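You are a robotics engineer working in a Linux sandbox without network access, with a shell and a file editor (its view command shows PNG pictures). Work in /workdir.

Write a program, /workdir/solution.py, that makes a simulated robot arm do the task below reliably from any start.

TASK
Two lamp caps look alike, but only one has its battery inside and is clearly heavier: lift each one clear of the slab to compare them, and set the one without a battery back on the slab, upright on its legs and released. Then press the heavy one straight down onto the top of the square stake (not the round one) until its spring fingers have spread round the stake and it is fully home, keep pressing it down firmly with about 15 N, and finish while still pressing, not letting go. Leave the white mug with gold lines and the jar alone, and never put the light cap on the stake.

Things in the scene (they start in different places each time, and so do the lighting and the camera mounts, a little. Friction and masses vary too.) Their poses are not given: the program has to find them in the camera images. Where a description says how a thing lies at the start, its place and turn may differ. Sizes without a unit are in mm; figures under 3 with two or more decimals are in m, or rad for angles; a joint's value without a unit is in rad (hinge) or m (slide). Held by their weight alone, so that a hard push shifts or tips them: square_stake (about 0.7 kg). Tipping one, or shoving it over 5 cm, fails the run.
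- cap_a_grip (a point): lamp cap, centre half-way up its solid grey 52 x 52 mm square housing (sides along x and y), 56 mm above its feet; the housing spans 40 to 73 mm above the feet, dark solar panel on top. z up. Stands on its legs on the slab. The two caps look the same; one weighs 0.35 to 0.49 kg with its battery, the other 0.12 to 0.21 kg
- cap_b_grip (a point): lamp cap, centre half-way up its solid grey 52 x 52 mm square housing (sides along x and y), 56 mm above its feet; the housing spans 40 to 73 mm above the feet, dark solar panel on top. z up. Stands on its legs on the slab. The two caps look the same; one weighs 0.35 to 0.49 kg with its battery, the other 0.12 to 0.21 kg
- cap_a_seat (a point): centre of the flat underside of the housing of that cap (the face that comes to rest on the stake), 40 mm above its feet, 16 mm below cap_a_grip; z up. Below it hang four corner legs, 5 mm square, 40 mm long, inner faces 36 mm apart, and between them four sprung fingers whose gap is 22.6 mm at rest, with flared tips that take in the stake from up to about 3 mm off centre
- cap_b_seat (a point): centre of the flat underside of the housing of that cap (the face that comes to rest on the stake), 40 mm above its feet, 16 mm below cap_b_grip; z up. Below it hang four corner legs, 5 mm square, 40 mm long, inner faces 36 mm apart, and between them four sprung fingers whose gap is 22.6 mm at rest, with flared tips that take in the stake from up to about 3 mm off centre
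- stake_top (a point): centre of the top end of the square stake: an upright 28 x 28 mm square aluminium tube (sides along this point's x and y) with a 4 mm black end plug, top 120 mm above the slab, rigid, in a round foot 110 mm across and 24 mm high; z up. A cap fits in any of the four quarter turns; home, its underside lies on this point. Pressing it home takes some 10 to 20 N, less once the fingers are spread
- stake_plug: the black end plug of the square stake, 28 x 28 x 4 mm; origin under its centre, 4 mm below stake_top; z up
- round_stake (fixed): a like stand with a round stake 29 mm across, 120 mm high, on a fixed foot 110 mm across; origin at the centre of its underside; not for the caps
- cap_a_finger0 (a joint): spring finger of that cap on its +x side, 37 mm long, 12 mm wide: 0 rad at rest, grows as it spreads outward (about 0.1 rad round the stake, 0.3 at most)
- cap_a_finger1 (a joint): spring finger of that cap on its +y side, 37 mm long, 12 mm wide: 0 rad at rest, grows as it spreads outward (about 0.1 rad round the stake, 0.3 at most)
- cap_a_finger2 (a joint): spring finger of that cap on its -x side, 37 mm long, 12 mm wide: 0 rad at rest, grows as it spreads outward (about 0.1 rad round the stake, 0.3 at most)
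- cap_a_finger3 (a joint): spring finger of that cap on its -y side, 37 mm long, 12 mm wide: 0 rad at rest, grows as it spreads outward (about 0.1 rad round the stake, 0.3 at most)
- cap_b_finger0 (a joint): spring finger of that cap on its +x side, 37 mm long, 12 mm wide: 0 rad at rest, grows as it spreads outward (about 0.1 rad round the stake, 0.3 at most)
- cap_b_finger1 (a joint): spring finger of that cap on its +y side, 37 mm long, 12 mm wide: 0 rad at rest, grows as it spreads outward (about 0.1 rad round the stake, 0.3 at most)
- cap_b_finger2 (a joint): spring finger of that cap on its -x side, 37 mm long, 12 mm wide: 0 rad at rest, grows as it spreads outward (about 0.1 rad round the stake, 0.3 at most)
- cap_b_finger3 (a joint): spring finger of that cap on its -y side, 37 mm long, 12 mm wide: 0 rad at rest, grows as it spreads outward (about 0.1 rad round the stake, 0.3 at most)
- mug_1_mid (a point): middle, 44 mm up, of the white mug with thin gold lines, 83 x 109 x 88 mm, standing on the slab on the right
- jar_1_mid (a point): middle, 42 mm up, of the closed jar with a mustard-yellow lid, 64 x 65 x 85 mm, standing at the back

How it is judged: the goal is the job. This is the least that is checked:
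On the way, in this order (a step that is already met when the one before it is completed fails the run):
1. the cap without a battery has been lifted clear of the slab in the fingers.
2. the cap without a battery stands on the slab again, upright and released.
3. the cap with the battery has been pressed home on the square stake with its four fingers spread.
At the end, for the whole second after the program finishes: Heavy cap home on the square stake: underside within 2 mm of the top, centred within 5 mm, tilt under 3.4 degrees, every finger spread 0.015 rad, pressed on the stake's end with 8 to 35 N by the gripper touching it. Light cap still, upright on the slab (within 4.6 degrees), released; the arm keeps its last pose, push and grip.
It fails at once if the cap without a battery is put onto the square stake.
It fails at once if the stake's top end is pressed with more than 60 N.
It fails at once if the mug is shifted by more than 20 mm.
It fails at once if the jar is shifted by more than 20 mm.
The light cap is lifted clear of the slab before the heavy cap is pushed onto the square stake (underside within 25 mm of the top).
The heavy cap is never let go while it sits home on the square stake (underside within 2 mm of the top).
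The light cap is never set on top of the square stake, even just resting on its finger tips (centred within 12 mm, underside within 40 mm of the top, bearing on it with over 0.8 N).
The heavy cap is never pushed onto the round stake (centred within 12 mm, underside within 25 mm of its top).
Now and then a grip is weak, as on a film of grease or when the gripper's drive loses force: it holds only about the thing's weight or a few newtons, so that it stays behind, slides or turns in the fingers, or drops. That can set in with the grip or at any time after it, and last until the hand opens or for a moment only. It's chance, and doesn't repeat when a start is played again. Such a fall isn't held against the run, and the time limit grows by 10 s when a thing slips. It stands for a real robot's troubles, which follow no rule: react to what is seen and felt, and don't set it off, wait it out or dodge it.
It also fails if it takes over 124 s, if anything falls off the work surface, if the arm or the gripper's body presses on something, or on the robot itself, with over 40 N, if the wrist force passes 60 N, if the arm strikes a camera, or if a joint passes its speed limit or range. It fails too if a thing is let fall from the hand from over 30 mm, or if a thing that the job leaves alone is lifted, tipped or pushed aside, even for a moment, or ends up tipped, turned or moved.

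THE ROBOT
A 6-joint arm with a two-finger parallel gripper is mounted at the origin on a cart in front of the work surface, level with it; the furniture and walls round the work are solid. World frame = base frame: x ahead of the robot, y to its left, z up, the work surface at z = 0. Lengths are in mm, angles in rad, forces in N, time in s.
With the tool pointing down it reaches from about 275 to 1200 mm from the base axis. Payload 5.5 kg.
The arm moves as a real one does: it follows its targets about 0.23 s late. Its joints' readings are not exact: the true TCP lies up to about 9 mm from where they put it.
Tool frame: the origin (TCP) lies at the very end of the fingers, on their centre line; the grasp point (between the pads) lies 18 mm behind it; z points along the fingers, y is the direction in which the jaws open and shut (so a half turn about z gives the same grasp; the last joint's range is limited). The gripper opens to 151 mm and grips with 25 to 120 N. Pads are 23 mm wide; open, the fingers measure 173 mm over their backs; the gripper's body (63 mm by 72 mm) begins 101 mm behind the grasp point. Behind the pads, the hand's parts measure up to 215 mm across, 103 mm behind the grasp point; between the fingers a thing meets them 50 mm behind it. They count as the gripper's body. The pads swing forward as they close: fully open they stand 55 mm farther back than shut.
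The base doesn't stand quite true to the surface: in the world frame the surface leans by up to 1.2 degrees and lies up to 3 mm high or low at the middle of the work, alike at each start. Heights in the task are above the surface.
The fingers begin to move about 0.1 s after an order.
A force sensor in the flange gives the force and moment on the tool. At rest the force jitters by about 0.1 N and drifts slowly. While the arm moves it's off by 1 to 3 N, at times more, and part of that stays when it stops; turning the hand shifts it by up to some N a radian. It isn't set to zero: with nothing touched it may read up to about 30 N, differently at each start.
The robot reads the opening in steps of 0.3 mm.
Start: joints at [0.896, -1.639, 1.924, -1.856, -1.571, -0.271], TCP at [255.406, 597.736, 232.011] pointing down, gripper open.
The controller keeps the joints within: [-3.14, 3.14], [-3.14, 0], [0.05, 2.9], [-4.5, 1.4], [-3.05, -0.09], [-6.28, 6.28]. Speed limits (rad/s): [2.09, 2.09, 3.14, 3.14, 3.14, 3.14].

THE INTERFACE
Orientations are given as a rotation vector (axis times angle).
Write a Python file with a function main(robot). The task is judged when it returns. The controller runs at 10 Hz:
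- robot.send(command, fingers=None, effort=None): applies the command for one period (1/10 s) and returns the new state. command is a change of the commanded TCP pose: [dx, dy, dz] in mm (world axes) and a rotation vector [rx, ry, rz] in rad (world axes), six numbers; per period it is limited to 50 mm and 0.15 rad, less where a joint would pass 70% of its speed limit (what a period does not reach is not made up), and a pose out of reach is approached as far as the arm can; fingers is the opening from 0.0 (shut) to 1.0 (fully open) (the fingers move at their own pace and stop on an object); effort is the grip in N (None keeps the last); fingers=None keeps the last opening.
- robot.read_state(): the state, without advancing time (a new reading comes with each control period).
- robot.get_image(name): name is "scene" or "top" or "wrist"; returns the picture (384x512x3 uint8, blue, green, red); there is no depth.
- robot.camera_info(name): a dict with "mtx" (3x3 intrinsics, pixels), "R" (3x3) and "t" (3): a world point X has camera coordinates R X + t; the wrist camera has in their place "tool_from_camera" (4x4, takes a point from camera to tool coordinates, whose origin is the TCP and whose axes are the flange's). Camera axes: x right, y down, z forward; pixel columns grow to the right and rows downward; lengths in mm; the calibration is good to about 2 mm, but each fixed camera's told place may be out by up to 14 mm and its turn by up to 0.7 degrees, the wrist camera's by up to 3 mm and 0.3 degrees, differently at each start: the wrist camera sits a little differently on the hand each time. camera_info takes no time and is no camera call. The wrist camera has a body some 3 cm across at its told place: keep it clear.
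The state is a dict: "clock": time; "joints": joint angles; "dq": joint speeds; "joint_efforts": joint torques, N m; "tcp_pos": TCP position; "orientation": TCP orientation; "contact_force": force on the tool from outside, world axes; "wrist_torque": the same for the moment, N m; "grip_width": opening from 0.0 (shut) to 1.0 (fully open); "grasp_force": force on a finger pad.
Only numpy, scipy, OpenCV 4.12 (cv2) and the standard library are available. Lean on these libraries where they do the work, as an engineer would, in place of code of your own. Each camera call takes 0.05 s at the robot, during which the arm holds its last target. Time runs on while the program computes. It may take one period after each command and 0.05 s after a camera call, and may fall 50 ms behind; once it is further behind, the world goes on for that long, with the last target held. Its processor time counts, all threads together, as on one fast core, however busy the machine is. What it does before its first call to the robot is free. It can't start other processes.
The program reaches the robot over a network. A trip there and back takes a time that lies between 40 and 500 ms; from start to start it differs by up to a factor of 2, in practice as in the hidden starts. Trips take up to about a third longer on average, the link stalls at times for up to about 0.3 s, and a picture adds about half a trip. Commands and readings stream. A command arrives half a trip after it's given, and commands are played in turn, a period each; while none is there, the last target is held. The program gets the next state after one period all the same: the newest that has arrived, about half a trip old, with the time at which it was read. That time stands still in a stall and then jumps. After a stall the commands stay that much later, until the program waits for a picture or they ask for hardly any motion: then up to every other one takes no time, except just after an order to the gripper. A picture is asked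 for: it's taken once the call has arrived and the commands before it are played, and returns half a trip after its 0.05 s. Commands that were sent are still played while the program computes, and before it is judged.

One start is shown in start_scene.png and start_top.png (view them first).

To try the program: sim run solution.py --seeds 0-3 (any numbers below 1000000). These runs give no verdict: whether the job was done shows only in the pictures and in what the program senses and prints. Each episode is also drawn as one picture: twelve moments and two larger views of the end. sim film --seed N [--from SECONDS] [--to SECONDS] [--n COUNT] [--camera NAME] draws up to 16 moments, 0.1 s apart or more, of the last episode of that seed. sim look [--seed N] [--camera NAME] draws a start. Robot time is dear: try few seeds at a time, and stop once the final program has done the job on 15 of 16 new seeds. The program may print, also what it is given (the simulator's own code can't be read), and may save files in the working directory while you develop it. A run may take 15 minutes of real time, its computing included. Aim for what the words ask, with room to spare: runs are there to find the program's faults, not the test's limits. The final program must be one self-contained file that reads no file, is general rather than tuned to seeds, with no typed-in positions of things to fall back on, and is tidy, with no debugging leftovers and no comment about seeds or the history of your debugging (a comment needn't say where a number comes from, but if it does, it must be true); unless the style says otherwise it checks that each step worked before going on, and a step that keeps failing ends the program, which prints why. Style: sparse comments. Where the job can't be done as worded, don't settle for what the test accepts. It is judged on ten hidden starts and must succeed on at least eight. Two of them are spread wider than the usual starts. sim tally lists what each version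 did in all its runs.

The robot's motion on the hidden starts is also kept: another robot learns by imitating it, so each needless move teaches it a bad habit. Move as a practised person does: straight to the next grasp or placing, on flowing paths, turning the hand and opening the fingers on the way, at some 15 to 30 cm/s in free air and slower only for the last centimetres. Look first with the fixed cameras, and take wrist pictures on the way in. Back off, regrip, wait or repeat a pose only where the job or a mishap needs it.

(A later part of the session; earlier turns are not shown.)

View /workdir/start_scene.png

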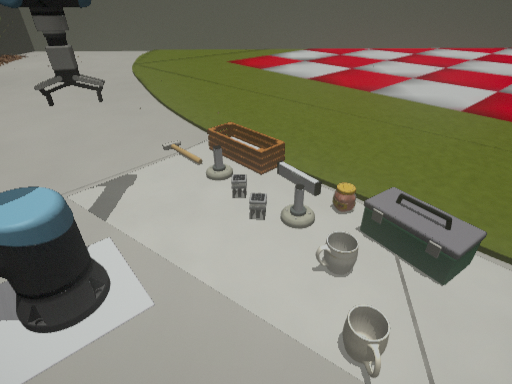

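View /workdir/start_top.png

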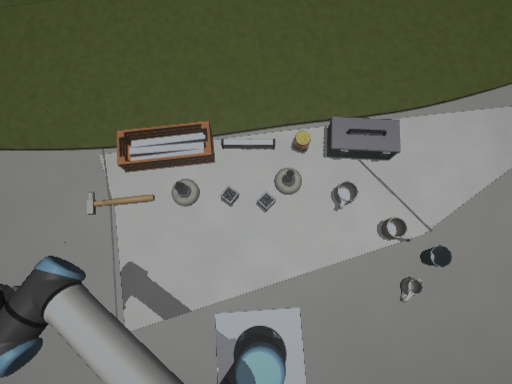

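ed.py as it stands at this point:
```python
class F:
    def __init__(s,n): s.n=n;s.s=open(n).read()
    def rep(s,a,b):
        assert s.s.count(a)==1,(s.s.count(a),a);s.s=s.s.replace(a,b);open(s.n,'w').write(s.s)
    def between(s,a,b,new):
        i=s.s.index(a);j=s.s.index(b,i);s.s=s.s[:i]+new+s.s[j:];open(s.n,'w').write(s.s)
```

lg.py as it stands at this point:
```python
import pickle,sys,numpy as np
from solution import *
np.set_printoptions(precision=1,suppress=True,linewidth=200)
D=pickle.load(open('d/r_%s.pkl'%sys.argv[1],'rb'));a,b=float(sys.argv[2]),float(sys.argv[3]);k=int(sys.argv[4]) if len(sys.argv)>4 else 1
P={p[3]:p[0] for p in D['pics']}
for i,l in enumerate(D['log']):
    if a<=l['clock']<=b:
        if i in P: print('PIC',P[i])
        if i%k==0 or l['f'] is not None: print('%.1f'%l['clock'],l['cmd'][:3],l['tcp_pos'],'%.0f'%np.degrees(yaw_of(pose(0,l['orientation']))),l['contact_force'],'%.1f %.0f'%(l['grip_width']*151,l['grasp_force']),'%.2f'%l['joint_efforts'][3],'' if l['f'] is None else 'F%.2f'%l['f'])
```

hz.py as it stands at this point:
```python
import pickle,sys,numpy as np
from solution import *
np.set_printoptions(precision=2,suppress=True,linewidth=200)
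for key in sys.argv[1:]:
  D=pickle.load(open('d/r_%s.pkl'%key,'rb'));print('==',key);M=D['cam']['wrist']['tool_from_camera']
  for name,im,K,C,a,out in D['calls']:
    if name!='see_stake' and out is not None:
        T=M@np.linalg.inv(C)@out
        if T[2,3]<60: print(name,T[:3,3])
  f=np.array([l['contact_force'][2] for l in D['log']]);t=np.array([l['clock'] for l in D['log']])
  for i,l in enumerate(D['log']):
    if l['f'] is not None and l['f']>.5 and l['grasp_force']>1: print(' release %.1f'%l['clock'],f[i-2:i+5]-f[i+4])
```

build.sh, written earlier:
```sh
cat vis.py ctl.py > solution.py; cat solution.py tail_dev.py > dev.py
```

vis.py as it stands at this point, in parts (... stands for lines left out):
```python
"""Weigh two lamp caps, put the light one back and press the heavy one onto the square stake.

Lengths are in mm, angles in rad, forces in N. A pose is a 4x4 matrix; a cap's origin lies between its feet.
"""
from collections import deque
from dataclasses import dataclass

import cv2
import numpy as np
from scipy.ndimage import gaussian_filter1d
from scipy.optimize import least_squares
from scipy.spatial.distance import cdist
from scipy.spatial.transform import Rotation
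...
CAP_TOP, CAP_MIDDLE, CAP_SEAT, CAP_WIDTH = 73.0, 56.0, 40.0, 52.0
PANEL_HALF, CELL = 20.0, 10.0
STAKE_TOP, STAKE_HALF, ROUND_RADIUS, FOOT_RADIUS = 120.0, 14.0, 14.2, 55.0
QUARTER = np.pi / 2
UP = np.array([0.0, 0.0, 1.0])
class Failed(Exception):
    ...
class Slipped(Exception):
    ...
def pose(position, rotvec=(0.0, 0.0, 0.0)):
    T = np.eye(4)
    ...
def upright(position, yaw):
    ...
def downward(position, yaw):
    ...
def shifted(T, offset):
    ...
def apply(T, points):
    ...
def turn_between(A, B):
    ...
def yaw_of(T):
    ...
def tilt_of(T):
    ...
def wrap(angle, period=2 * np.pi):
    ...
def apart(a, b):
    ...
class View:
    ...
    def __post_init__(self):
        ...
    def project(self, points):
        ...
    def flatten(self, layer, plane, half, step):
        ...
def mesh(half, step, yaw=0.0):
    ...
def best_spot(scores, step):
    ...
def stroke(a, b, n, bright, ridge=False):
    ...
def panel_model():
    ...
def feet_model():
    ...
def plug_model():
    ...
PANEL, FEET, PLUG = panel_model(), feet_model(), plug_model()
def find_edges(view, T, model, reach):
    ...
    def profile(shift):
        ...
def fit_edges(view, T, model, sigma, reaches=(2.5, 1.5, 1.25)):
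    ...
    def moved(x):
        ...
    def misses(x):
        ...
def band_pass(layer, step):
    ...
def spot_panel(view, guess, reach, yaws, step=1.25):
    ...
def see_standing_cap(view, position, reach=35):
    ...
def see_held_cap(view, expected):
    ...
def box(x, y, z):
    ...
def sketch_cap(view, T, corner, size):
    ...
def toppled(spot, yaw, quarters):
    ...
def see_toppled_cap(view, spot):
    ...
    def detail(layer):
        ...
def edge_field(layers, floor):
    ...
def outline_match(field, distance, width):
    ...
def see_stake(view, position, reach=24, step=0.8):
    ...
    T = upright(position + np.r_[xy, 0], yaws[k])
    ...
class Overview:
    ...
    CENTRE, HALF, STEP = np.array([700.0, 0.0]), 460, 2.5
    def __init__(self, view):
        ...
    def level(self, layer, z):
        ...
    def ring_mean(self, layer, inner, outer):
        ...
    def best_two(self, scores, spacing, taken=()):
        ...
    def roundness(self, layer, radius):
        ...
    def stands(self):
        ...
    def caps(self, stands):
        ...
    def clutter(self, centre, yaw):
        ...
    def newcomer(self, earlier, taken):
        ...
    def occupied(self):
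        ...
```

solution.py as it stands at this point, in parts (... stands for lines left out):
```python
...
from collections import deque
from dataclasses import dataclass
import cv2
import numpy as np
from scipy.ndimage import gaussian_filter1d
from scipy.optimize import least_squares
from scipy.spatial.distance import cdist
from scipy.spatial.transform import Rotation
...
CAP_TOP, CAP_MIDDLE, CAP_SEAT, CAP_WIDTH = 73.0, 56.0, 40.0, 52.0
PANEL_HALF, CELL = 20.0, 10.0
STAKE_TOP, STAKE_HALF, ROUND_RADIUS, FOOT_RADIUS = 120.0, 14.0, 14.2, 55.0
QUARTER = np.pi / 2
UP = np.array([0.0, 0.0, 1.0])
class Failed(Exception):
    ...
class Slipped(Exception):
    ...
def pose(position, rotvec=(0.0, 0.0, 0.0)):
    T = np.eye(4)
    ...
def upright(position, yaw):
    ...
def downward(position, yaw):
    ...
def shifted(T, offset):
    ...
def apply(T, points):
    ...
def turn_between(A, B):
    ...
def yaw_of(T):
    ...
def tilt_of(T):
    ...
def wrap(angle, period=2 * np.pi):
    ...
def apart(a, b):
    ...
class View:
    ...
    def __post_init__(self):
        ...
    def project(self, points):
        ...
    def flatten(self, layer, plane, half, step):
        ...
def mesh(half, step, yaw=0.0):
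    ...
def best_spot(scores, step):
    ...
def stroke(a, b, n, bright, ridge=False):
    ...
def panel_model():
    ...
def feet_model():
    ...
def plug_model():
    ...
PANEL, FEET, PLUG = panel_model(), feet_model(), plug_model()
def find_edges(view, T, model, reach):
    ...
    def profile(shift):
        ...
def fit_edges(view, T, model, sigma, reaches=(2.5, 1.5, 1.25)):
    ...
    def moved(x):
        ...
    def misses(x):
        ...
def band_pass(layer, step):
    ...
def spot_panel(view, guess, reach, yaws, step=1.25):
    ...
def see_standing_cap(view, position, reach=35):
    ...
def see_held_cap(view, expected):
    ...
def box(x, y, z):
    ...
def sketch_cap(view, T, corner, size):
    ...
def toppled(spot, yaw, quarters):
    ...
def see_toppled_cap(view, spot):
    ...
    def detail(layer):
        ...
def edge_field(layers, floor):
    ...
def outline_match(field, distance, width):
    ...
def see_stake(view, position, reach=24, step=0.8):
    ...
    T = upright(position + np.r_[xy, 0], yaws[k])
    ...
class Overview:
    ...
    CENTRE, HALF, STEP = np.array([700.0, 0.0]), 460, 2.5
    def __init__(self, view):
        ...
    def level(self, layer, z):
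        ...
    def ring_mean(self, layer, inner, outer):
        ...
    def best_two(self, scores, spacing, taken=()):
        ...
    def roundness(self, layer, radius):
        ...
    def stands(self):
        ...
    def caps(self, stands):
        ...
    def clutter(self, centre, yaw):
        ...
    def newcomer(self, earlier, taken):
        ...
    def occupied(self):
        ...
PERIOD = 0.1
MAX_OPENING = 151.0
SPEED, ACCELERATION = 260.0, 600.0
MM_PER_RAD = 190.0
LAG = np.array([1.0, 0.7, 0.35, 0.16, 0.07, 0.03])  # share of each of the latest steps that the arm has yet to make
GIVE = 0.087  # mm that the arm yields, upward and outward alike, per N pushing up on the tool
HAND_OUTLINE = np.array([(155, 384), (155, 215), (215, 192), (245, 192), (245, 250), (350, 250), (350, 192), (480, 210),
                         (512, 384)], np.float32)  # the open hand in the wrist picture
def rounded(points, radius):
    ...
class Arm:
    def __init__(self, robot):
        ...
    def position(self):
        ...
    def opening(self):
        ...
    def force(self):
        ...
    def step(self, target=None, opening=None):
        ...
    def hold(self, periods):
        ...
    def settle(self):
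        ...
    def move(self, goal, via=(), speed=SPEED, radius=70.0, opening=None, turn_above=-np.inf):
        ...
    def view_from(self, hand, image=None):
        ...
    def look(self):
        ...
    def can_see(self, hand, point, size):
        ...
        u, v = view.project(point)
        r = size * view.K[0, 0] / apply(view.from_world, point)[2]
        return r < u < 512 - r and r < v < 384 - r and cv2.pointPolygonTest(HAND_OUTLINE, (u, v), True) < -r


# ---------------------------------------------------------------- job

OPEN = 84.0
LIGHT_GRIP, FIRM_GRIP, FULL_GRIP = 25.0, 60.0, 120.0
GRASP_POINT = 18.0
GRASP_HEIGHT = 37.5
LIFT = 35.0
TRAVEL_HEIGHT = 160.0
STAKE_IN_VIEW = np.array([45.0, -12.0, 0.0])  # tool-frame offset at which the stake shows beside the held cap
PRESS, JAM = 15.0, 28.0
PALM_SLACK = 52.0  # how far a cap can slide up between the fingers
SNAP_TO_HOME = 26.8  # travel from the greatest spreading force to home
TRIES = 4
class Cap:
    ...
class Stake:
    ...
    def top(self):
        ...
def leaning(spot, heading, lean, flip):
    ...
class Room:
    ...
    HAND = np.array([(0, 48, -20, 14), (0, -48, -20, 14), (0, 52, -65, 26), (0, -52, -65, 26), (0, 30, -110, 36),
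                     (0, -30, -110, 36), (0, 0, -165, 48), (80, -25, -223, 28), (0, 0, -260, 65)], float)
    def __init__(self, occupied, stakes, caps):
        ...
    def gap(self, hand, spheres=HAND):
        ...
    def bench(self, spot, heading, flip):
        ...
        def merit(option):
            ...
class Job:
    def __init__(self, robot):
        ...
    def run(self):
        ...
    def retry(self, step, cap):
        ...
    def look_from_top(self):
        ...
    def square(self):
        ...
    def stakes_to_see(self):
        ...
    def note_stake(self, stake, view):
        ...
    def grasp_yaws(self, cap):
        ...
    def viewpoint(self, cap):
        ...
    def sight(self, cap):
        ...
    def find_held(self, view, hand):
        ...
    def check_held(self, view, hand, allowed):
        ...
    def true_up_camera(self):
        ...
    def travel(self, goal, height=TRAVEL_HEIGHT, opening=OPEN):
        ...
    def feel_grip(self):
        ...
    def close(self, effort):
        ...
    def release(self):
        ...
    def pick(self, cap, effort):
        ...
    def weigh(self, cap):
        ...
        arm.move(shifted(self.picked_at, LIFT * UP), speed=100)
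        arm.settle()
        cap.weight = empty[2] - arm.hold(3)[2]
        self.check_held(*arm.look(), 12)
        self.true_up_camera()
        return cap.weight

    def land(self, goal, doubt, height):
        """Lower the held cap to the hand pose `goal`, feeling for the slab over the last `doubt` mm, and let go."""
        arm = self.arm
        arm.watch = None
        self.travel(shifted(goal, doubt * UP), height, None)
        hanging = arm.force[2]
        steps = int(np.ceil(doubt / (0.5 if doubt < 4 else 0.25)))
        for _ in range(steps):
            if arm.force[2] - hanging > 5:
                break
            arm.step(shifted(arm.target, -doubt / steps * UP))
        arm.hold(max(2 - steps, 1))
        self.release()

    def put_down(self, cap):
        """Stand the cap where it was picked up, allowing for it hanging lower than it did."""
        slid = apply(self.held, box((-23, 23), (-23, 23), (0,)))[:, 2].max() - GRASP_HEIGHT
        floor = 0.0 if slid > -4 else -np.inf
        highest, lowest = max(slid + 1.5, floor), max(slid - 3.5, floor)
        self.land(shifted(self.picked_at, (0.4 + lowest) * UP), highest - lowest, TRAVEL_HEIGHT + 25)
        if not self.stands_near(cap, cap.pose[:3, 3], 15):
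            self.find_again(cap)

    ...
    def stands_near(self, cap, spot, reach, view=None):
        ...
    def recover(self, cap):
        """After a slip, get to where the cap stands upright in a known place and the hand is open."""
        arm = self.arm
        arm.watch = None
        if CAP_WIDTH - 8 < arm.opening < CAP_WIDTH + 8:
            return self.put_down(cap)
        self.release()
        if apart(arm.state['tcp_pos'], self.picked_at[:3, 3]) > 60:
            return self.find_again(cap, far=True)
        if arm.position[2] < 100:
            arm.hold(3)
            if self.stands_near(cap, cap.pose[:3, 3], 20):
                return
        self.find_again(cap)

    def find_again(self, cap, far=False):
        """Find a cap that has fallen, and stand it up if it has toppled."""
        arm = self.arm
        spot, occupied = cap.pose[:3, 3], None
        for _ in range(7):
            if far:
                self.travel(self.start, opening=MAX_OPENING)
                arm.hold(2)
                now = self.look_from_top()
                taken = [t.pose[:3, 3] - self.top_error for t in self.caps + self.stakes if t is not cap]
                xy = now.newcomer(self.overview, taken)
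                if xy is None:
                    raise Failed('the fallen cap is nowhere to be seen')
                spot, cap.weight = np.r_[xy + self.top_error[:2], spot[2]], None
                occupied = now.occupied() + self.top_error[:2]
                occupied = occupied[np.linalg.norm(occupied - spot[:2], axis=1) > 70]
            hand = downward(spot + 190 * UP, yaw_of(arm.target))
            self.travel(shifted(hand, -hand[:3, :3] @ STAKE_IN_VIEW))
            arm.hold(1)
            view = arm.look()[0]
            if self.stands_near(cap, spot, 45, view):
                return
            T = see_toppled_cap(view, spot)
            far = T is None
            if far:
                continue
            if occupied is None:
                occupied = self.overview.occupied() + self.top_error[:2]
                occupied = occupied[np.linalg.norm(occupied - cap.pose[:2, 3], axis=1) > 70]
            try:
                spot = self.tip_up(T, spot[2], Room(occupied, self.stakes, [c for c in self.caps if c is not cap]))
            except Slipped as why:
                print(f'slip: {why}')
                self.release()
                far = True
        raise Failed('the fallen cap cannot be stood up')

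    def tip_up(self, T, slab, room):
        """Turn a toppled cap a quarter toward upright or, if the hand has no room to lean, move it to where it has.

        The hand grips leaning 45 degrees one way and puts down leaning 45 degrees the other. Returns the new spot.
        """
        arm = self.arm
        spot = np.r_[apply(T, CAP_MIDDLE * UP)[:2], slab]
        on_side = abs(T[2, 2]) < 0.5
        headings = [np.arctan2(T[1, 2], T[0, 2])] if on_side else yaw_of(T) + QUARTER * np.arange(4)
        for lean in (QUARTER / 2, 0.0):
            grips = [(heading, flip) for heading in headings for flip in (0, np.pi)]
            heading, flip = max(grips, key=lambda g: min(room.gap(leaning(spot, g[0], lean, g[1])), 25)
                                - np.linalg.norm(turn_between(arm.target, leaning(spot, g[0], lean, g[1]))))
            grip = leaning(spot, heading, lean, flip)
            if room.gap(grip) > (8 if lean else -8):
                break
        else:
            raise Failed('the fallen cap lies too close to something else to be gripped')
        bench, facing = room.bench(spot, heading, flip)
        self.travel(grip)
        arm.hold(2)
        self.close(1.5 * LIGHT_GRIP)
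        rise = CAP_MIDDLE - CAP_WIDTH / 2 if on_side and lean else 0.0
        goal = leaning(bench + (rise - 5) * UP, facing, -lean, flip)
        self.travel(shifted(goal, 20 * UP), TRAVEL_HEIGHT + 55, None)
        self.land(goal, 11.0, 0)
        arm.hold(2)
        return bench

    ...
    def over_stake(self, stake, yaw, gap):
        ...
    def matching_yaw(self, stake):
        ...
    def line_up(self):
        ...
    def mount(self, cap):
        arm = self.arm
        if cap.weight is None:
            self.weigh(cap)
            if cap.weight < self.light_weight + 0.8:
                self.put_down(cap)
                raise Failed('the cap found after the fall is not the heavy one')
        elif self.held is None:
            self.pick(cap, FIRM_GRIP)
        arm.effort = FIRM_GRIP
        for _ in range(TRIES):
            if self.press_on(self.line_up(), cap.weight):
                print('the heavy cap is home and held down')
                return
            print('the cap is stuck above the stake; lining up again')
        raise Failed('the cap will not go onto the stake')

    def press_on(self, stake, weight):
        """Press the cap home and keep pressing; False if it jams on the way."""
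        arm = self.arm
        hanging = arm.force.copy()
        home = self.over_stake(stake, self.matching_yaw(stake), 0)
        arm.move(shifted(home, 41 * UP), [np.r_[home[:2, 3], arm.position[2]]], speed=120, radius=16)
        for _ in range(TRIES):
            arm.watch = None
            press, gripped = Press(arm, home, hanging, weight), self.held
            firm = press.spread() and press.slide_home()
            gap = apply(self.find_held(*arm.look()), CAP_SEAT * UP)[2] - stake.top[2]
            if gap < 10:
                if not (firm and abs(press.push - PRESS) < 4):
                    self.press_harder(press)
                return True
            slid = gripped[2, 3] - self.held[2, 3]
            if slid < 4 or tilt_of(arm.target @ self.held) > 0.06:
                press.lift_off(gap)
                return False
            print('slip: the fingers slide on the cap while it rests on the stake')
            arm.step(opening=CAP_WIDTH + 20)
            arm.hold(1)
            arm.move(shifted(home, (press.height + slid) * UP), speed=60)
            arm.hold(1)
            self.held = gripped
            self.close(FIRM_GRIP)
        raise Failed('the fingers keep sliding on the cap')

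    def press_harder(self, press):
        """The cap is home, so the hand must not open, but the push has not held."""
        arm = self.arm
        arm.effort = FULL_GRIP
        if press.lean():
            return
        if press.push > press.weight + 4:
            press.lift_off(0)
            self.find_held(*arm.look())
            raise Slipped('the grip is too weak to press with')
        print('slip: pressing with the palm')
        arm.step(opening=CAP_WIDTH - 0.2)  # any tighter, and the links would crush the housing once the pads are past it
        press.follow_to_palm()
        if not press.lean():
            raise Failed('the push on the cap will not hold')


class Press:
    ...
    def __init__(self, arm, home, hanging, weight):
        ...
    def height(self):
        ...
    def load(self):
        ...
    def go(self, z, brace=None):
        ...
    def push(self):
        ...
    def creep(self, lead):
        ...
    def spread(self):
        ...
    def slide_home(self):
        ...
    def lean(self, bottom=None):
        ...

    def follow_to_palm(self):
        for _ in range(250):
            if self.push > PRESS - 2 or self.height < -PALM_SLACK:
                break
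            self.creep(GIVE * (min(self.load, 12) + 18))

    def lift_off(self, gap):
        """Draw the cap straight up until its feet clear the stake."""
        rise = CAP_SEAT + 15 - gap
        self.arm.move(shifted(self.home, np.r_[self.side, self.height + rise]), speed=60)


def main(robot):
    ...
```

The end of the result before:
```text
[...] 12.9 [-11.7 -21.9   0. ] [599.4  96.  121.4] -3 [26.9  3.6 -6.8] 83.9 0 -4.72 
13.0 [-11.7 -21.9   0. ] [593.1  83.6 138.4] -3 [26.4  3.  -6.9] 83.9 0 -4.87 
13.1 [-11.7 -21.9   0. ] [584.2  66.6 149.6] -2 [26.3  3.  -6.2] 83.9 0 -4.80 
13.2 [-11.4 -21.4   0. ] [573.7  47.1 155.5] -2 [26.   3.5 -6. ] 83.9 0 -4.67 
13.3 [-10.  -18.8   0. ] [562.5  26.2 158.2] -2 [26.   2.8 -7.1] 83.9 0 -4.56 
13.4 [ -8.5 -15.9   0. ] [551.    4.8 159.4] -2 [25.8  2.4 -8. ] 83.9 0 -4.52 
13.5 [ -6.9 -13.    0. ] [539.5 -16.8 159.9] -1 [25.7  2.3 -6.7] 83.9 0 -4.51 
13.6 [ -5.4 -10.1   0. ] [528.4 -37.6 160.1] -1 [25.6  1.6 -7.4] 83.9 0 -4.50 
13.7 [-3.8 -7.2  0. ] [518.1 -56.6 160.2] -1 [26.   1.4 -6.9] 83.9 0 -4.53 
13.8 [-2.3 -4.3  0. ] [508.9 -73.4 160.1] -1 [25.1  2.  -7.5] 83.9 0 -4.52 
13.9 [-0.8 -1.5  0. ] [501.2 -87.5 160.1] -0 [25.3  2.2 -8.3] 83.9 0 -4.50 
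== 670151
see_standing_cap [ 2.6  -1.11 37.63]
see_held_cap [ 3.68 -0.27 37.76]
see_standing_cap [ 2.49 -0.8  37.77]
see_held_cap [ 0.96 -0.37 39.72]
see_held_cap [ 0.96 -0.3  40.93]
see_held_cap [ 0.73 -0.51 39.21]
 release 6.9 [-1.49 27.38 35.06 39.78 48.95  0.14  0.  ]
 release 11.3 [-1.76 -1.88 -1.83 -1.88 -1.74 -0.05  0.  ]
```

```bash
cd /workdir; python3 - <<'E'
from ed import F
c=F('ctl.py')
c.rep("OPEN = 84.0\n","OPEN = 84.0\nEASED = CAP_WIDTH - 0.25  # an opening that carries a cap but lets it slide under a hard push\n")
c.rep("arm.step(opening=CAP_WIDTH - 0.2)  # any tighter, and the links would crush the housing once the pads are past it","arm.step(opening=EASED)  # shut any further, the links would crush the housing once the pads are past it")
c.rep("        self.travel(shifted(goal, doubt * UP), height, None)\n","""        if np.linalg.norm(goal[:3, 3] - arm.position) > LIFT + 15:
            self.travel(shifted(goal, 25 * UP), height, None)
        arm.move(shifted(goal, doubt * UP), opening=EASED)
""")
c.rep("""        self.travel(shifted(goal, 20 * UP), TRAVEL_HEIGHT + 55, None)
        self.land(goal, 11.0, 0)
""","""        self.travel(shifted(goal, 25 * UP), TRAVEL_HEIGHT + 55, None, always_up=True)
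        self.land(goal, 11.0)
""")
c.rep("def land(self, goal, doubt, height):","def land(self, goal, doubt):")
c.rep("25 * UP), height, None)","25 * UP), TRAVEL_HEIGHT + 25, None)")
c.rep("highest - lowest, TRAVEL_HEIGHT + 25)","highest - lowest)")
c.rep(", always_up=True","")
c.rep("""            return self.put_down(cap)
""","""            with suppress(Slipped):
                self.find_held(*arm.look())
            return self.put_down(cap)
""")
c.rep("""            press.lift_off(0)
            self.find_held(*arm.look())
""","            press.lift_off(0)\n")
v=F('vis.py');v.rep("from dataclasses","from contextlib import suppress\nfrom dataclasses")
E
sh build.sh
cat > exp_w2.py <<'E'

_x = {}
_go = Press.go
def go(self, z, brace=None):
    if not _x and self.height < 10:
        _x['on'] = 1; self.arm.step(opening=WIDTH); print('LOOSE')
    _go(self, z, brace)
Press.go = go
_st = Arm.step
def st(self, target=None, opening=None):
    if _x and opening == EASED and WIDTH > 52.1: opening = WIDTH
    _st(self, target, opening)
Arm.step = st
E
(cat dev.py; echo "WIDTH=52.25"; cat exp_w2.py) > e4.py
(cat dev.py; echo "WIDTH=52.07"; cat exp_w2.py) > e5.py
sim run e4.py --seeds 18 > o1.txt; sim run e5.py --seeds 19 > o2.txt; awk '!/^    P/ || NR%4==0' o1.txt o2.txt
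```

```text
seed 18: ran (94.44 s, 0.73 s of it while the program computed)
  peaks (forces smoothed over 0.04 s; joint_speed as a share of its limit): {'wrist_N': 12.69, 'joint_speed': 0.28}
  printed:
    weights: 3.8 N and 1.9 N
    P 24.38 41.0 42.59 [ 0.1 -0.2  0.2] [0. 0.] 50.5 63
    P 24.78 38.2 40.73 [ 0.2 -0.4  0.5] [0. 0.] 50.5 63
    P 25.18 35.7 38.27 [ 0.4 -0.1  0.5] [0. 0.] 50.5 63
    P 25.58 33.2 35.79 [0.1 0.1 0.5] [0. 0.] 50.5 63
    P 25.98 30.7 33.28 [0.3 0.2 0.6] [0. 0.] 50.5 63
    P 26.38 28.2 30.76 [ 0.3 -0.2  0.6] [0. 0.] 50.5 63
    P 26.78 25.7 28.25 [-0.8  0.5  1.6] [0. 0.] 50.5 63
    P 27.18 23.4 25.98 [-1.5  1.   4.6] [-0.02  0.01] 50.5 63
    P 27.58 21.4 24.16 [-1.1  0.7 10.9] [-0.04  0.02] 50.5 64
    drop 10.948710424280375 24.162742080174343 22.393915014133416
    P 28.28 10.8 20.06 [-0.1  0.2  3.6] [-0.05  0.04] 50.5 63
    P 28.68 -1.5 11.16 [-0.5  0.4  3.2] [-0.05  0.04] 50.5 63
    LOOSE
    P 29.08 -2.7 -0.14 [ 0.2 -0.2  2.6] [-0.06  0.04] 51.1 40
    P 29.48 -3.9 -2.49 [0.3 0.1 2.7] [-0.06  0.04] 52.2 5
    P 29.88 -4.9 -3.37 [ 1.1 -0.3  6.5] [-0.05  0.04] 52.2 5
    P 30.28 -5.2 -3.76 [-0.5  0.5 12.9] [-0.03  0.03] 52.2 5
    P 30.68 -5.7 -4.08 [-1.6  1.4 14.5] [-0.06  0.05] 52.2 5
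    P 31.08 -6.0 -4.37 [-0.7  0.9 16. ] [-0.07  0.07] 52.2 5
    P 31.48 -6.3 -4.68 [ 0.4  0.2 14. ] [-0.08  0.08] 52.2 5
    P 31.88 -6.5 -4.92 [-0.5  0.3 14.9] [-0.08  0.08] 52.2 5
    P 32.28 -6.8 -5.17 [-1.1  0.7 16.4] [-0.09  0.09] 52.2 6
    P 33.02 -7.1 -5.53 [-0.9  0.6 15.3] [-0.1   0.11] 52.2 5
    P 33.42 -7.3 -5.73 [-0.8  0.8 16. ] [-0.12  0.12] 52.2 5
    P 33.82 -7.5 -5.93 [-0.9  0.8 17. ] [-0.13  0.13] 52.2 6
    P 34.22 -7.7 -6.13 [-0.8  0.6 17. ] [-0.15  0.14] 52.2 6
    P 34.62 -7.9 -6.33 [-0.7  0.2 17. ] [-0.16  0.14] 52.2 6
    P 35.02 -8.1 -6.52 [-0.3  0.4 16.3] [-0.16  0.15] 52.2 6
    P 35.42 -8.3 -6.69 [-0.1 -0.2 15.8] [-0.17  0.15] 52.2 5
    P 35.82 -8.5 -6.88 [-0.6  0.2 17. ] [-0.17  0.15] 52.2 6
    P 36.22 -8.7 -7.06 [ 0.2  0.3 15.7] [-0.18  0.15] 52.2 5
    P 36.62 -8.8 -7.24 [-0.6  0.4 17.2] [-0.18  0.16] 52.2 6
    P 37.02 -9.0 -7.41 [-0.   0.2 16. ] [-0.19  0.16] 52.2 5
    P 37.42 -9.2 -7.58 [-0.4  0.4 17.1] [-0.19  0.16] 52.2 6
    slip: the grip is too weak to press with
    toppled [407.785 181.884   2.881] 2 1.2915436464758039 0.19257917
    newcomer [645.   22.5] 0.44476545
    toppled [628.219 -38.394   2.881] 1 5.585053606381854 0.17752577
    newcomer [645.   22.5] 0.44982353
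    toppled [628.219 -38.394   2.881] 1 5.585053606381854 0.17684735
    newcomer [645.   22.5] 0.44810957
    toppled [628.219 -38.394   2.881] 1 5.585053606381854 0.17652081
    newcomer [645.   22.5] 0.44712558
    toppled [628.219 -38.394   2.881] 1 5.585053606381854 0.17753145
    newcomer [645.   22.5] 0.44648355
    toppled [628.219 -38.394   2.881] 1 5.585053606381854 0.17689727
    newcomer [645.   22.5] 0.44367382
    toppled [628.219 -38.394   2.881] 1 5.585053606381854 0.17740053
    Stopped: the fallen cap cannot be stood up
    key 827740
seed 18 drawn, picture: /workdir/pics/film_24_18.png
1 run
seed 19: ran (35.76 s, 0.15 s of it while the program computed)
  peaks (forces smoothed over 0.04 s; joint_speed as a share of its limit): {'wrist_N': 17.39, 'joint_speed': 0.25}
  printed:
    weights: 4.1 N and 1.6 N
    P 26.27 41.0 46.10 [ 0.4 -0.4 -0.6] [0. 0.] 50.5 63
    P 26.67 38.9 41.13 [ 0.2 -0.5 -0.1] [0. 0.] 50.5 63
    P 27.07 37.2 39.80 [ 0.4 -0.7  0.2] [0. 0.] 50.5 63
    P 27.47 34.9 37.69 [ 0.4 -0.7  0. ] [0. 0.] 50.5 63
    P 27.87 33.0 35.62 [ 0.1 -0.8 -0.1] [0. 0.] 50.5 63
    P 28.27 31.0 33.75 [-0.2  0.3  0.8] [0. 0.] 50.5 63
    P 28.67 29.0 31.84 [-0.4  0.6  3.4] [-0.  0.] 50.5 63
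    P 29.07 27.4 30.17 [-0.5  0.9  6.2] [-0.01  0.01] 50.5 64
    P 29.47 26.0 28.94 [-0.3  0.4 11.6] [-0.01  0.03] 50.5 65
    P 29.86 24.5 27.21 [0.2 0.1 6.4] [-0.02  0.03] 50.5 64
    drop 12.52293614332763 28.64450604407298 27.20932604495459
    P 30.17 18.9 25.88 [ 1.  -0.   3.3] [-0.01  0.03] 50.5 64
    P 30.56 4.9 22.64 [0.1 0.  3.3] [-0.    0.03] 50.5 64
    P 30.97 1.7 10.10 [-0.1 -0.6  2.9] [0.   0.03] 50.5 64
    LOOSE
    P 31.37 0.8 2.80 [ 0.2 -0.1  2.6] [0.01 0.03] 50.5 64
    P 31.77 0.1 1.60 [-0.1  0.   4.4] [0.01 0.02] 52.0 0
    P 32.17 -0.5 1.06 [ 1.5 -1.2  7.1] [0.02 0.02] 52.0 2
    P 32.57 -0.9 0.56 [ 0.  -1.2  8.7] [ 0.04 -0.01] 52.0 2
    P 32.97 -1.5 0.12 [-4.3  2.1 14.2] [ 0.01 -0.01] 52.2 5
    P 33.37 -1.7 -0.08 [-6.2  3.5 19.5] [-0.07  0.04] 52.2 7
    P 33.76 -1.8 -0.12 [-1.9  1.9 18. ] [-0.14  0.08] 52.2 7
    home -0.12042410130806291 1.844506044072979
    the heavy cap is home and held down
    key 858975
seed 19 drawn, picture: /workdir/pics/film_25_19.png
1 run
```

```bash
cd /workdir; python3 lg.py 827740 37 50 2; python3 hz.py 827740 858975; sim film --seed 18 --from 37 --to 45 --n 12
```

View /workdir/pics/film_24_18.png

```text
37.1 [-0.   0.  -0.1] [593.9  -3.8 120.9] 46 [-10.3 -15.6  14.6] 52.2 6 -3.24 
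37.3 [ 0. -0. -0.] [593.9  -3.8 120.8] 46 [-10.1 -15.6  14.2] 52.2 6 -3.21 
37.5 [-0.  0. -0.] [593.9  -3.8 120.7] 46 [ -9.6 -15.6  13.6] 52.2 6 -3.08 
37.7 [ 0.1 -0.   2.9] [593.9  -3.8 120.7] 46 [ -9.5 -15.8  12.7] 52.2 5 -3.10 
37.9 [ 0.2 -0.1  5.9] [593.9  -3.8 120.7] 46 [ -8.  -16.    9.3] 52.2 5 -2.75 
38.1 [ 0.2 -0.1  5.9] [592.6  -3.4 123.2] 46 [ -7.9 -16.1  -5.6] 52.2 4 -4.72 
38.3 [ 0.2 -0.1  5.9] [593.2  -3.6 133.3] 46 [ -9.1 -15.9  -0.5] 52.2 1 -4.52 
38.5 [ 0.2 -0.1  5.9] [593.5  -3.7 144.7] 46 [-10.3 -15.4   0.1] 52.2 0 -4.85 
38.7 [ 0.  -0.   1.7] [593.9  -3.8 156.4] 46 [ -9.1 -16.2   1.3] 52.2 0 -4.42 
PIC wrist
39.2 [-5.5  6.2  0.3] [594.5  -4.1 175.4] 46 [ -9.2 -15.7   1.2] 52.2 0 -4.49 
39.5 [-12.9  14.6   0.6] [593.4  -2.9 176. ] 46 [ -9.  -16.1   1.5] 52.2 0 -4.34 
39.6 [-16.4  18.6   0.8] [585.2   6.5 176.5] 45 [ -8.3 -16.7   1.7] 52.2 0 -4.23 
39.9 [-16.4  18.6   0.8] [564.6  30.2 177.7] 43 [ -8.1 -17.    1.5] 52.2 0 -4.28 
40.0 [-16.4  18.6   0.8] [535.2  64.1 179.4] 40 [ -7.  -16.6   1.3] 52.2 0 -4.41 
40.2 [-15.6  17.6  -6.2] [503.  100.7 181. ] 38 [-10.  -16.6   0.2] 52.2 0 -4.47 
40.5 [ -5.9   6.7 -15.9] [470.5 137.7 182. ] 35 [ -8.9 -15.9   1.2] 52.2 0 -4.74 
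40.6 [ -0.7   0.8 -11.8] [440.6 171.5 172.8] 32 [ -9.2 -14.5   2.3] 52.2 0 -5.11 
40.9 [ 0.   0.  -5.1] [422.6 191.  148.5] 30 [ -9.  -15.    0.5] 52.2 0 -4.69 
41.0 [ 0.   0.  -2.1] [416.2 197.6 124.4] 29 [ -8.6 -15.2   0.9] 52.2 0 -4.31 F0.35
41.2 [ 0.   0.  -6.4] [414.5 199.1 110.3] 29 [ -8.6 -15.2   0.9] 52.2 0 -4.32 
41.5 [ 0.   0.  -1.3] [414.4 199.4 102.2] 29 [ -8.6 -15.4   1.7] 52.2 0 -4.57 
41.6 [ 0.   0.  -0.2] [414.3 199.4  92. ] 29 [ -8.2 -16.    1.6] 52.2 0 -4.34 
41.9 [ 0.   0.  -0.2] [414.2 199.4  86.5] 29 [ -8.3 -15.5   1.3] 52.2 0 -4.39 
42.0 [ 0.   0.  -0.2] [414.2 199.5  84.9] 29 [ -8.4 -15.5   1.2] 52.2 0 -4.46 
42.2 [ 0.   0.  -0.2] [414.2 199.4  84.1] 29 [ -8.4 -15.7   1.6] 52.2 0 -4.49 
42.5 [ 0.   0.  -0.2] [414.2 199.5  83.6] 29 [ -8.4 -15.5   1.4] 52.2 0 -4.48 
42.6 [ 0.   0.  -0.2] [414.2 199.4  83.1] 29 [ -8.4 -15.4   1.3] 52.2 0 -4.48 
42.9 [ 0.   0.  -0.2] [414.2 199.5  82.6] 29 [ -8.6 -15.5   1.5] 52.2 0 -4.48 
43.0 [ 0.   0.  -0.2] [414.2 199.4  82.1] 29 [ -8.8 -15.2   1.6] 52.2 0 -4.49 
43.2 [ 0.   0.  -0.2] [414.2 199.5  81.6] 29 [ -8.7 -15.7   1.6] 52.2 0 -4.49 
43.5 [ 0.   0.  -0.2] [414.2 199.5  81.1] 29 [ -8.3 -15.7   1.9] 52.2 0 -4.48 
43.6 [0. 0. 0.] [414.2 199.5  80.6] 29 [ -8.1 -15.5   1.3] 52.2 0 -4.48 F0.56
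43.9 [0. 0. 0.] [414.2 199.4  80.2] 29 [ -8.4 -15.5   1.4] 52.8 0 -4.48 
PIC wrist
44.3 [0.  0.  2.8] [414.2 199.4  80. ] 29 [ -8.5 -15.7   1.4] 83.9 0 -4.48 F0.56
44.4 [-0.  -0.   8.4] [414.2 199.5  80. ] 29 [ -8.3 -15.5   1.4] 83.9 0 -4.49 
44.6 [-1.9 -1.9 19.5] [414.1 199.4  81.4] 29 [ -8.4 -15.9   0.3] 83.9 0 -4.15 
44.8 [-5.9 -5.8 16.6] [413.9 199.2  93.8] 29 [ -7.5 -15.5  -0.1] 83.9 0 -3.94 
45.0 [-5.8 -5.6  8.6] [411.2 196.  123.9] 29 [ -7.5 -15.    0.8] 83.9 0 -4.31 
45.2 [-2.9 -2.8  3.1] [402.5 187.1 157. ] 29 [ -7.6 -16.    1.8] 83.9 0 -4.73 
45.4 [0. 0. 0.] [391.4 176.6 179. ] 29 [ -8.  -16.    2.2] 83.9 0 -4.87 
PIC wrist
45.9 [-0.8  2.8  0.3] [381.1 167.3 192.6] 29 [ -8.2 -15.3   1.2] 83.9 0 -4.47 F1.00
46.0 [-2.3  8.   0.7] [380.9 167.1 192.8] 29 [ -8.6 -15.5   1. ] 83.9 0 -4.50 
46.2 [-5.5 18.9  1.7] [380.3 168.6 193. ] 29 [ -8.3 -16.4   1.6] 101.1 0 -4.46 
46.4 [-6.9 23.7  2.2] [376.8 181.2 194.1] 30 [ -7.6 -17.    0.6] 132.4 0 -4.50 
46.6 [-6.9 23.7  2.2] [368.6 211.3 196.9] 33 [ -8.7 -16.7   2.2] 151.1 0 -4.54 
46.8 [-6.9 23.7  2.2] [356.7 254.1 200.9] 37 [ -7.8 -16.1   1.2] 151.1 0 -4.56 
47.0 [-6.9 23.7  2.2] [343.3 300.5 205.3] 41 [ -8.7 -15.6   1.3] 151.1 0 -4.53 
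47.2 [-6.9 23.7  2.2] [329.6 347.7 209.6] 45 [ -9.8 -16.3   1.4] 151.1 0 -4.50 
47.4 [-6.9 23.7  2.2] [315.8 395.  214. ] 49 [ -9.2 -16.8   1.4] 151.1 0 -4.48 
47.6 [-6.1 21.1  1.9] [302.  442.4 218.4] 53 [ -9.4 -16.3   1.6] 151.1 0 -4.47 
47.8 [-4.3 14.6  1.3] [288.2 489.7 222.8] 57 [ -9.4 -17.2   1.2] 151.1 0 -4.44 
48.0 [-2.4  8.1  0.7] [275.3 533.  226.6] 61 [ -9.7 -17.    2.1] 151.1 0 -4.41 
48.2 [-0.5  1.9  0.2] [265.2 566.1 229.4] 64 [-10.1 -17.    1.2] 151.1 0 -4.41 
48.4 [0. 0. 0.] [258.9 586.7 231.2] 66 [-10.5 -16.7   1.8] 151.1 0 -4.43 
PIC top
48.8 [ 1.7 -2.8 -0.2] [255.5 597.4 232. ] 67 [ -9.9 -17.3   1.5] 151.1 0 -4.52 F0.56
48.9 [ 4.2 -7.  -0.4] [255.5 597.6 232. ] 67 [ -9.5 -16.9   1.5] 151.1 0 -4.52 
49.1 [ 10.3 -17.1  -1.1] [256.2 596.4 231.9] 67 [ -9.8 -16.4   1.5] 140.1 0 -4.49 
49.3 [ 13.  -21.7  -1.3] [262.9 585.5 231.3] 67 [-11.3 -15.3   1.2] 108.1 0 -4.45 
49.5 [ 13.  -21.7  -1.3] [279.9 558.1 229.7] 67 [-10.5 -15.5   2. ] 83.9 0 -4.45 
49.7 [ 13.  -21.7  -1.3] [303.9 518.9 227.4] 67 [-10.3 -16.4   1.2] 83.9 0 -4.48 
49.9 [ 13.  -21.7  -1.3] [329.7 476.4 224.7] 67 [-10.2 -15.8   1.4] 83.9 0 -4.51 
== 827740
see_held_cap [ 0.9   0.51 34.65]
see_standing_cap [ 0.8  -0.17 34.49]
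see_held_cap [-0.09  0.6  37.88]
see_standing_cap [-0.13 -0.11 37.94]
see_held_cap [-0.14  0.62 38.68]
see_held_cap [-0.56  0.54 36.43]
 release 8.1 [-4.1  -4.46 -4.1  -4.42 -2.31  0.16  0.  ]
 release 16.3 [-1.66 -1.26 -1.44 -1.53 -1.43  0.1   0.  ]
== 858975
see_held_cap [-0.53 -1.56 37.92]
see_standing_cap [-0.1  -2.05 38.11]
see_held_cap [-0.05 -1.44 38.2 ]
see_standing_cap [ 1.29 -2.14 37.26]
see_held_cap [-0.01 -1.61 37.52]
see_held_cap [-0.01 -1.64 36.18]
 release 9.2 [-4.74 -4.52 -4.43 -4.33 -4.28 -0.24  0.  ]
 release 18.3 [-1.86 -1.64 -1.55 -1.47 -1.31  0.12  0.  ]
picture: /workdir/pics/part_1_18.png
```

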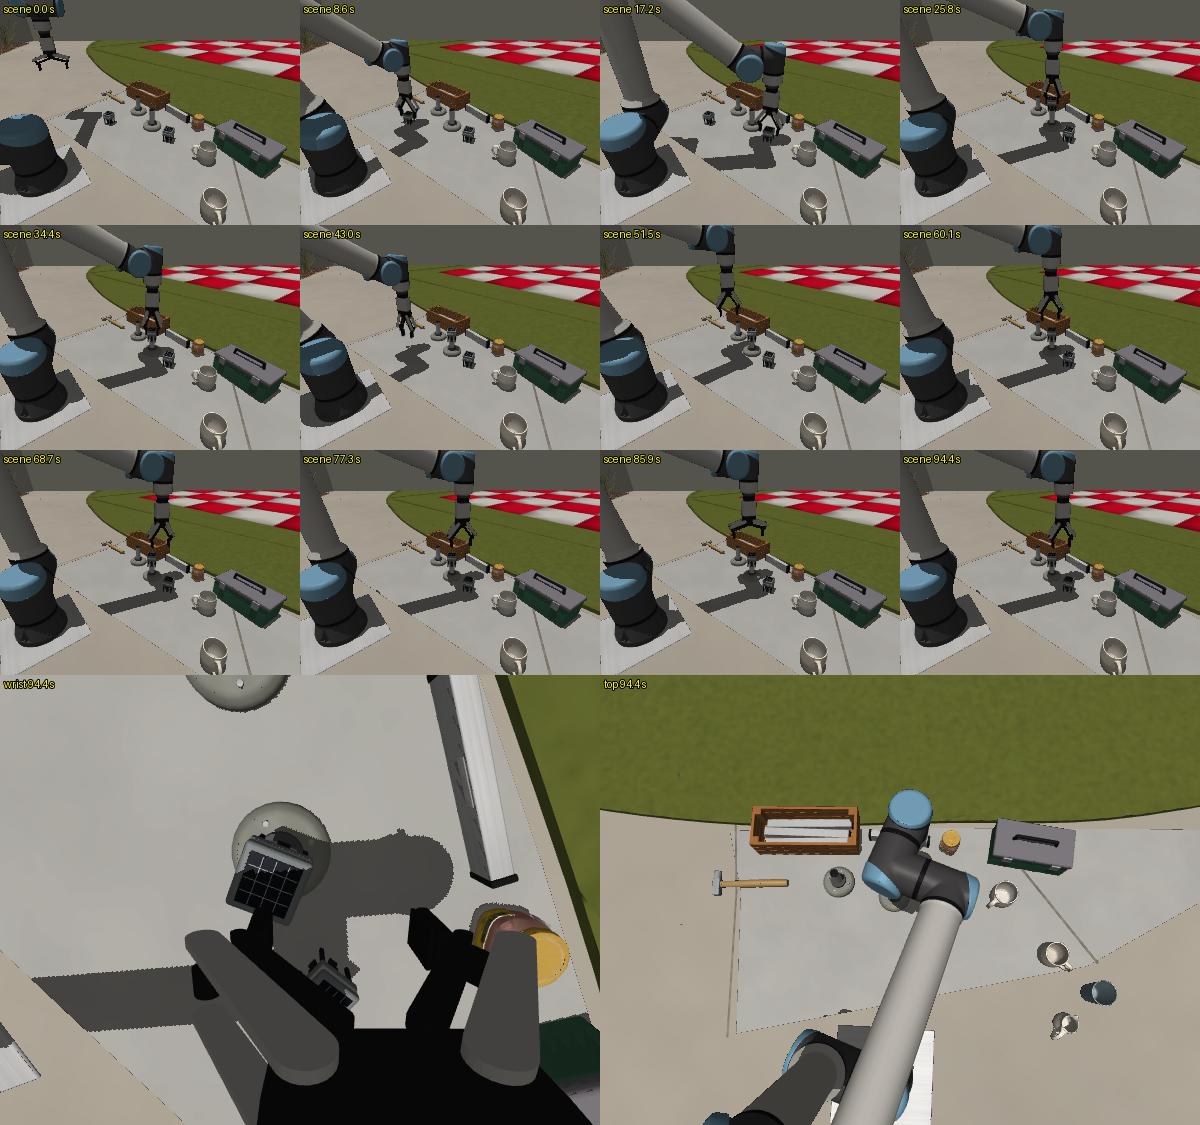

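```bash
cd /workdir; python3 - <<'E'
from ed import F
c=F('ctl.py')
c.between("            gap = apply(self.find_held","            if gap < 10:",'''            try:
                gap = self.gap_above(stake)
            except Slipped:
                if firm:
                    return True
                press.lift_off(0)
                raise
''')
c.rep("self.press_harder(press)","self.press_harder(press, stake)")
c.rep("            self.close(FIRM_GRIP)\n        raise","            with suppress(Slipped):\n                self.close(FIRM_GRIP)\n        raise")
c.between("    def press_harder","        print('slip: pressing with",'''    def press_harder(self, press, stake):
        """The cap is home, so the hand must not open, but the push has not held."""
        arm = self.arm
        arm.effort = FULL_GRIP
        if press.lean() or press.push > 0.75 * PRESS:
            return
        if press.push > press.weight + 4:
            before = self.gap_above(stake)
            press.rise(8)
            gap = self.gap_above(stake)
            if gap - before > 5:
                press.lift_off(gap)
                raise Slipped('the grip is too weak to press with')
''')
c.rep("    def press_on(",'''    def gap_above(self, stake):
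        return apply(self.find_held(*self.arm.look()), CAP_SEAT * UP)[2] - stake.top[2]

    def press_on(''')
c.between("    def lift_off","def main",'''    def rise(self, distance):
        self.z, self.braced = self.height + distance, 0.0
        self.arm.move(shifted(self.home, np.r_[self.side, self.z]), speed=40)
        self.arm.hold(2)

    def lift_off(self, gap):
        """Draw the cap straight up until its feet clear the stake."""
        self.rise(CAP_SEAT + 15 - gap)


''')
c.rep("if CAP_WIDTH - 8 < arm.opening < CAP_WIDTH + 8:","if abs(arm.opening - CAP_WIDTH) < 8 and arm.state['grasp_force'] > 1:")
c.rep("""            far = T is None
            if far:
                continue
""","""            if T is None and far:
                raise Failed('the fallen cap cannot be made out')
            far = T is None
            if far:
                continue
""")
c.rep("        raise Failed('the cap will not go onto the stake')","        raise Failed('the cap will not go onto the stake')")
c.rep("""                print('the heavy cap is home and held down')
""","""                print('the heavy cap is home and held down')
""")
E
sh build.sh
cat > exp_prof.py <<'E'

_ls = Press.slide_home
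def sh(self):
    _ls(self); arm = self.arm
    base = shifted(self.home, self.height * UP); arm.move(base); arm.effort = 120
    arm.step(opening=57); arm.hold(4); arm.move(shifted(base, -33 * UP), speed=30); arm.hold(4)
    self.z = arm.position[2] - self.home[2, 3]; self.braced = 0
    arm.step(opening=EASED); arm.hold(6)
    self.follow_to_palm(); print('palm'); print(self.lean(), self.push)
    raise Failed('probe')
Press.slide_home = sh
E
cat dev.py exp_prof.py > e3.py; sim run e3.py --seeds 20 >o1.txt; head -4 o1.txt; grep -A200 '   home' o1.txt | awk '!/^    P/ || NR%2==0'
```

```text
seed 20: stopped at 39.00 s: the arm or the gripper's body pressed on something with over 40 N (gripper body on cap_b_c2) (39.0 s, 0.09 s of it while the program computed)
  peaks (forces smoothed over 0.04 s; joint_speed as a share of its limit): {'wrist_N': 20.33, 'joint_speed': 0.26}
  printed:
    weights: 4.3 N and 1.9 N
    home 2.4905563138982743 2.823555168855865
    P 35.15 -31.2 -30.01 [-1.5 -1.5  7.5] [-0.07 -0.01] 52.0 6
    P 35.35 -32.2 -30.01 [-1.6 -1.6  7.4] [-0.09 -0.02] 52.0 6
    P 35.56 -32.3 -30.09 [-3.7 -1.9 13.5] [-0.1  -0.03] 52.0 7
    P 35.76 -32.8 -30.55 [-2.1 -1.7 15.8] [-0.13 -0.05] 52.0 7
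    P 35.95 -33.3 -30.86 [-0.8 -1.5 16. ] [-0.14 -0.06] 52.0 6
    P 36.15 -33.6 -31.16 [ 1.1 -1.  15.4] [-0.15 -0.07] 52.0 6
    P 36.36 -33.9 -31.55 [ 2.7 -0.7 14.7] [-0.13 -0.08] 52.0 6
    P 36.56 -34.3 -31.89 [ 3.2 -0.5 14.3] [-0.11 -0.09] 52.0 6
    P 36.76 -34.7 -32.24 [ 3.  -0.4 13.8] [-0.08 -0.09] 52.0 5
    P 36.96 -35.1 -32.70 [ 2.4 -0.1 13.4] [-0.06 -0.09] 52.0 5
    P 37.15 -35.5 -33.12 [ 1.7 -0.3 13.2] [-0.04 -0.09] 52.0 5
    P 37.35 -36.0 -33.56 [ 1.2 -0.3 12.8] [-0.03 -0.1 ] 52.0 5
    P 37.56 -36.4 -34.08 [ 1.  -0.2 12.2] [-0.02 -0.1 ] 52.0 4
    P 37.76 -36.9 -34.59 [ 0.5 -0.3 12. ] [-0.01 -0.1 ] 52.0 4
    P 37.95 -37.4 -35.10 [ 0.3  0.6 10.7] [-0.01 -0.1 ] 52.0 3
    P 38.16 -37.8 -35.87 [0.  2.6 8.2] [-0.01 -0.1 ] 51.7 0
    P 38.35 -38.5 -36.21 [-1.6  2.1 12. ] [-0.01 -0.08] 51.7 0
    P 38.56 -39.0 -36.48 [-2.8  1.3 15.1] [-0.02 -0.06] 51.7 0
    palm
seed 20 drawn, picture: /workdir/pics/film_26_20.png
1 run
```

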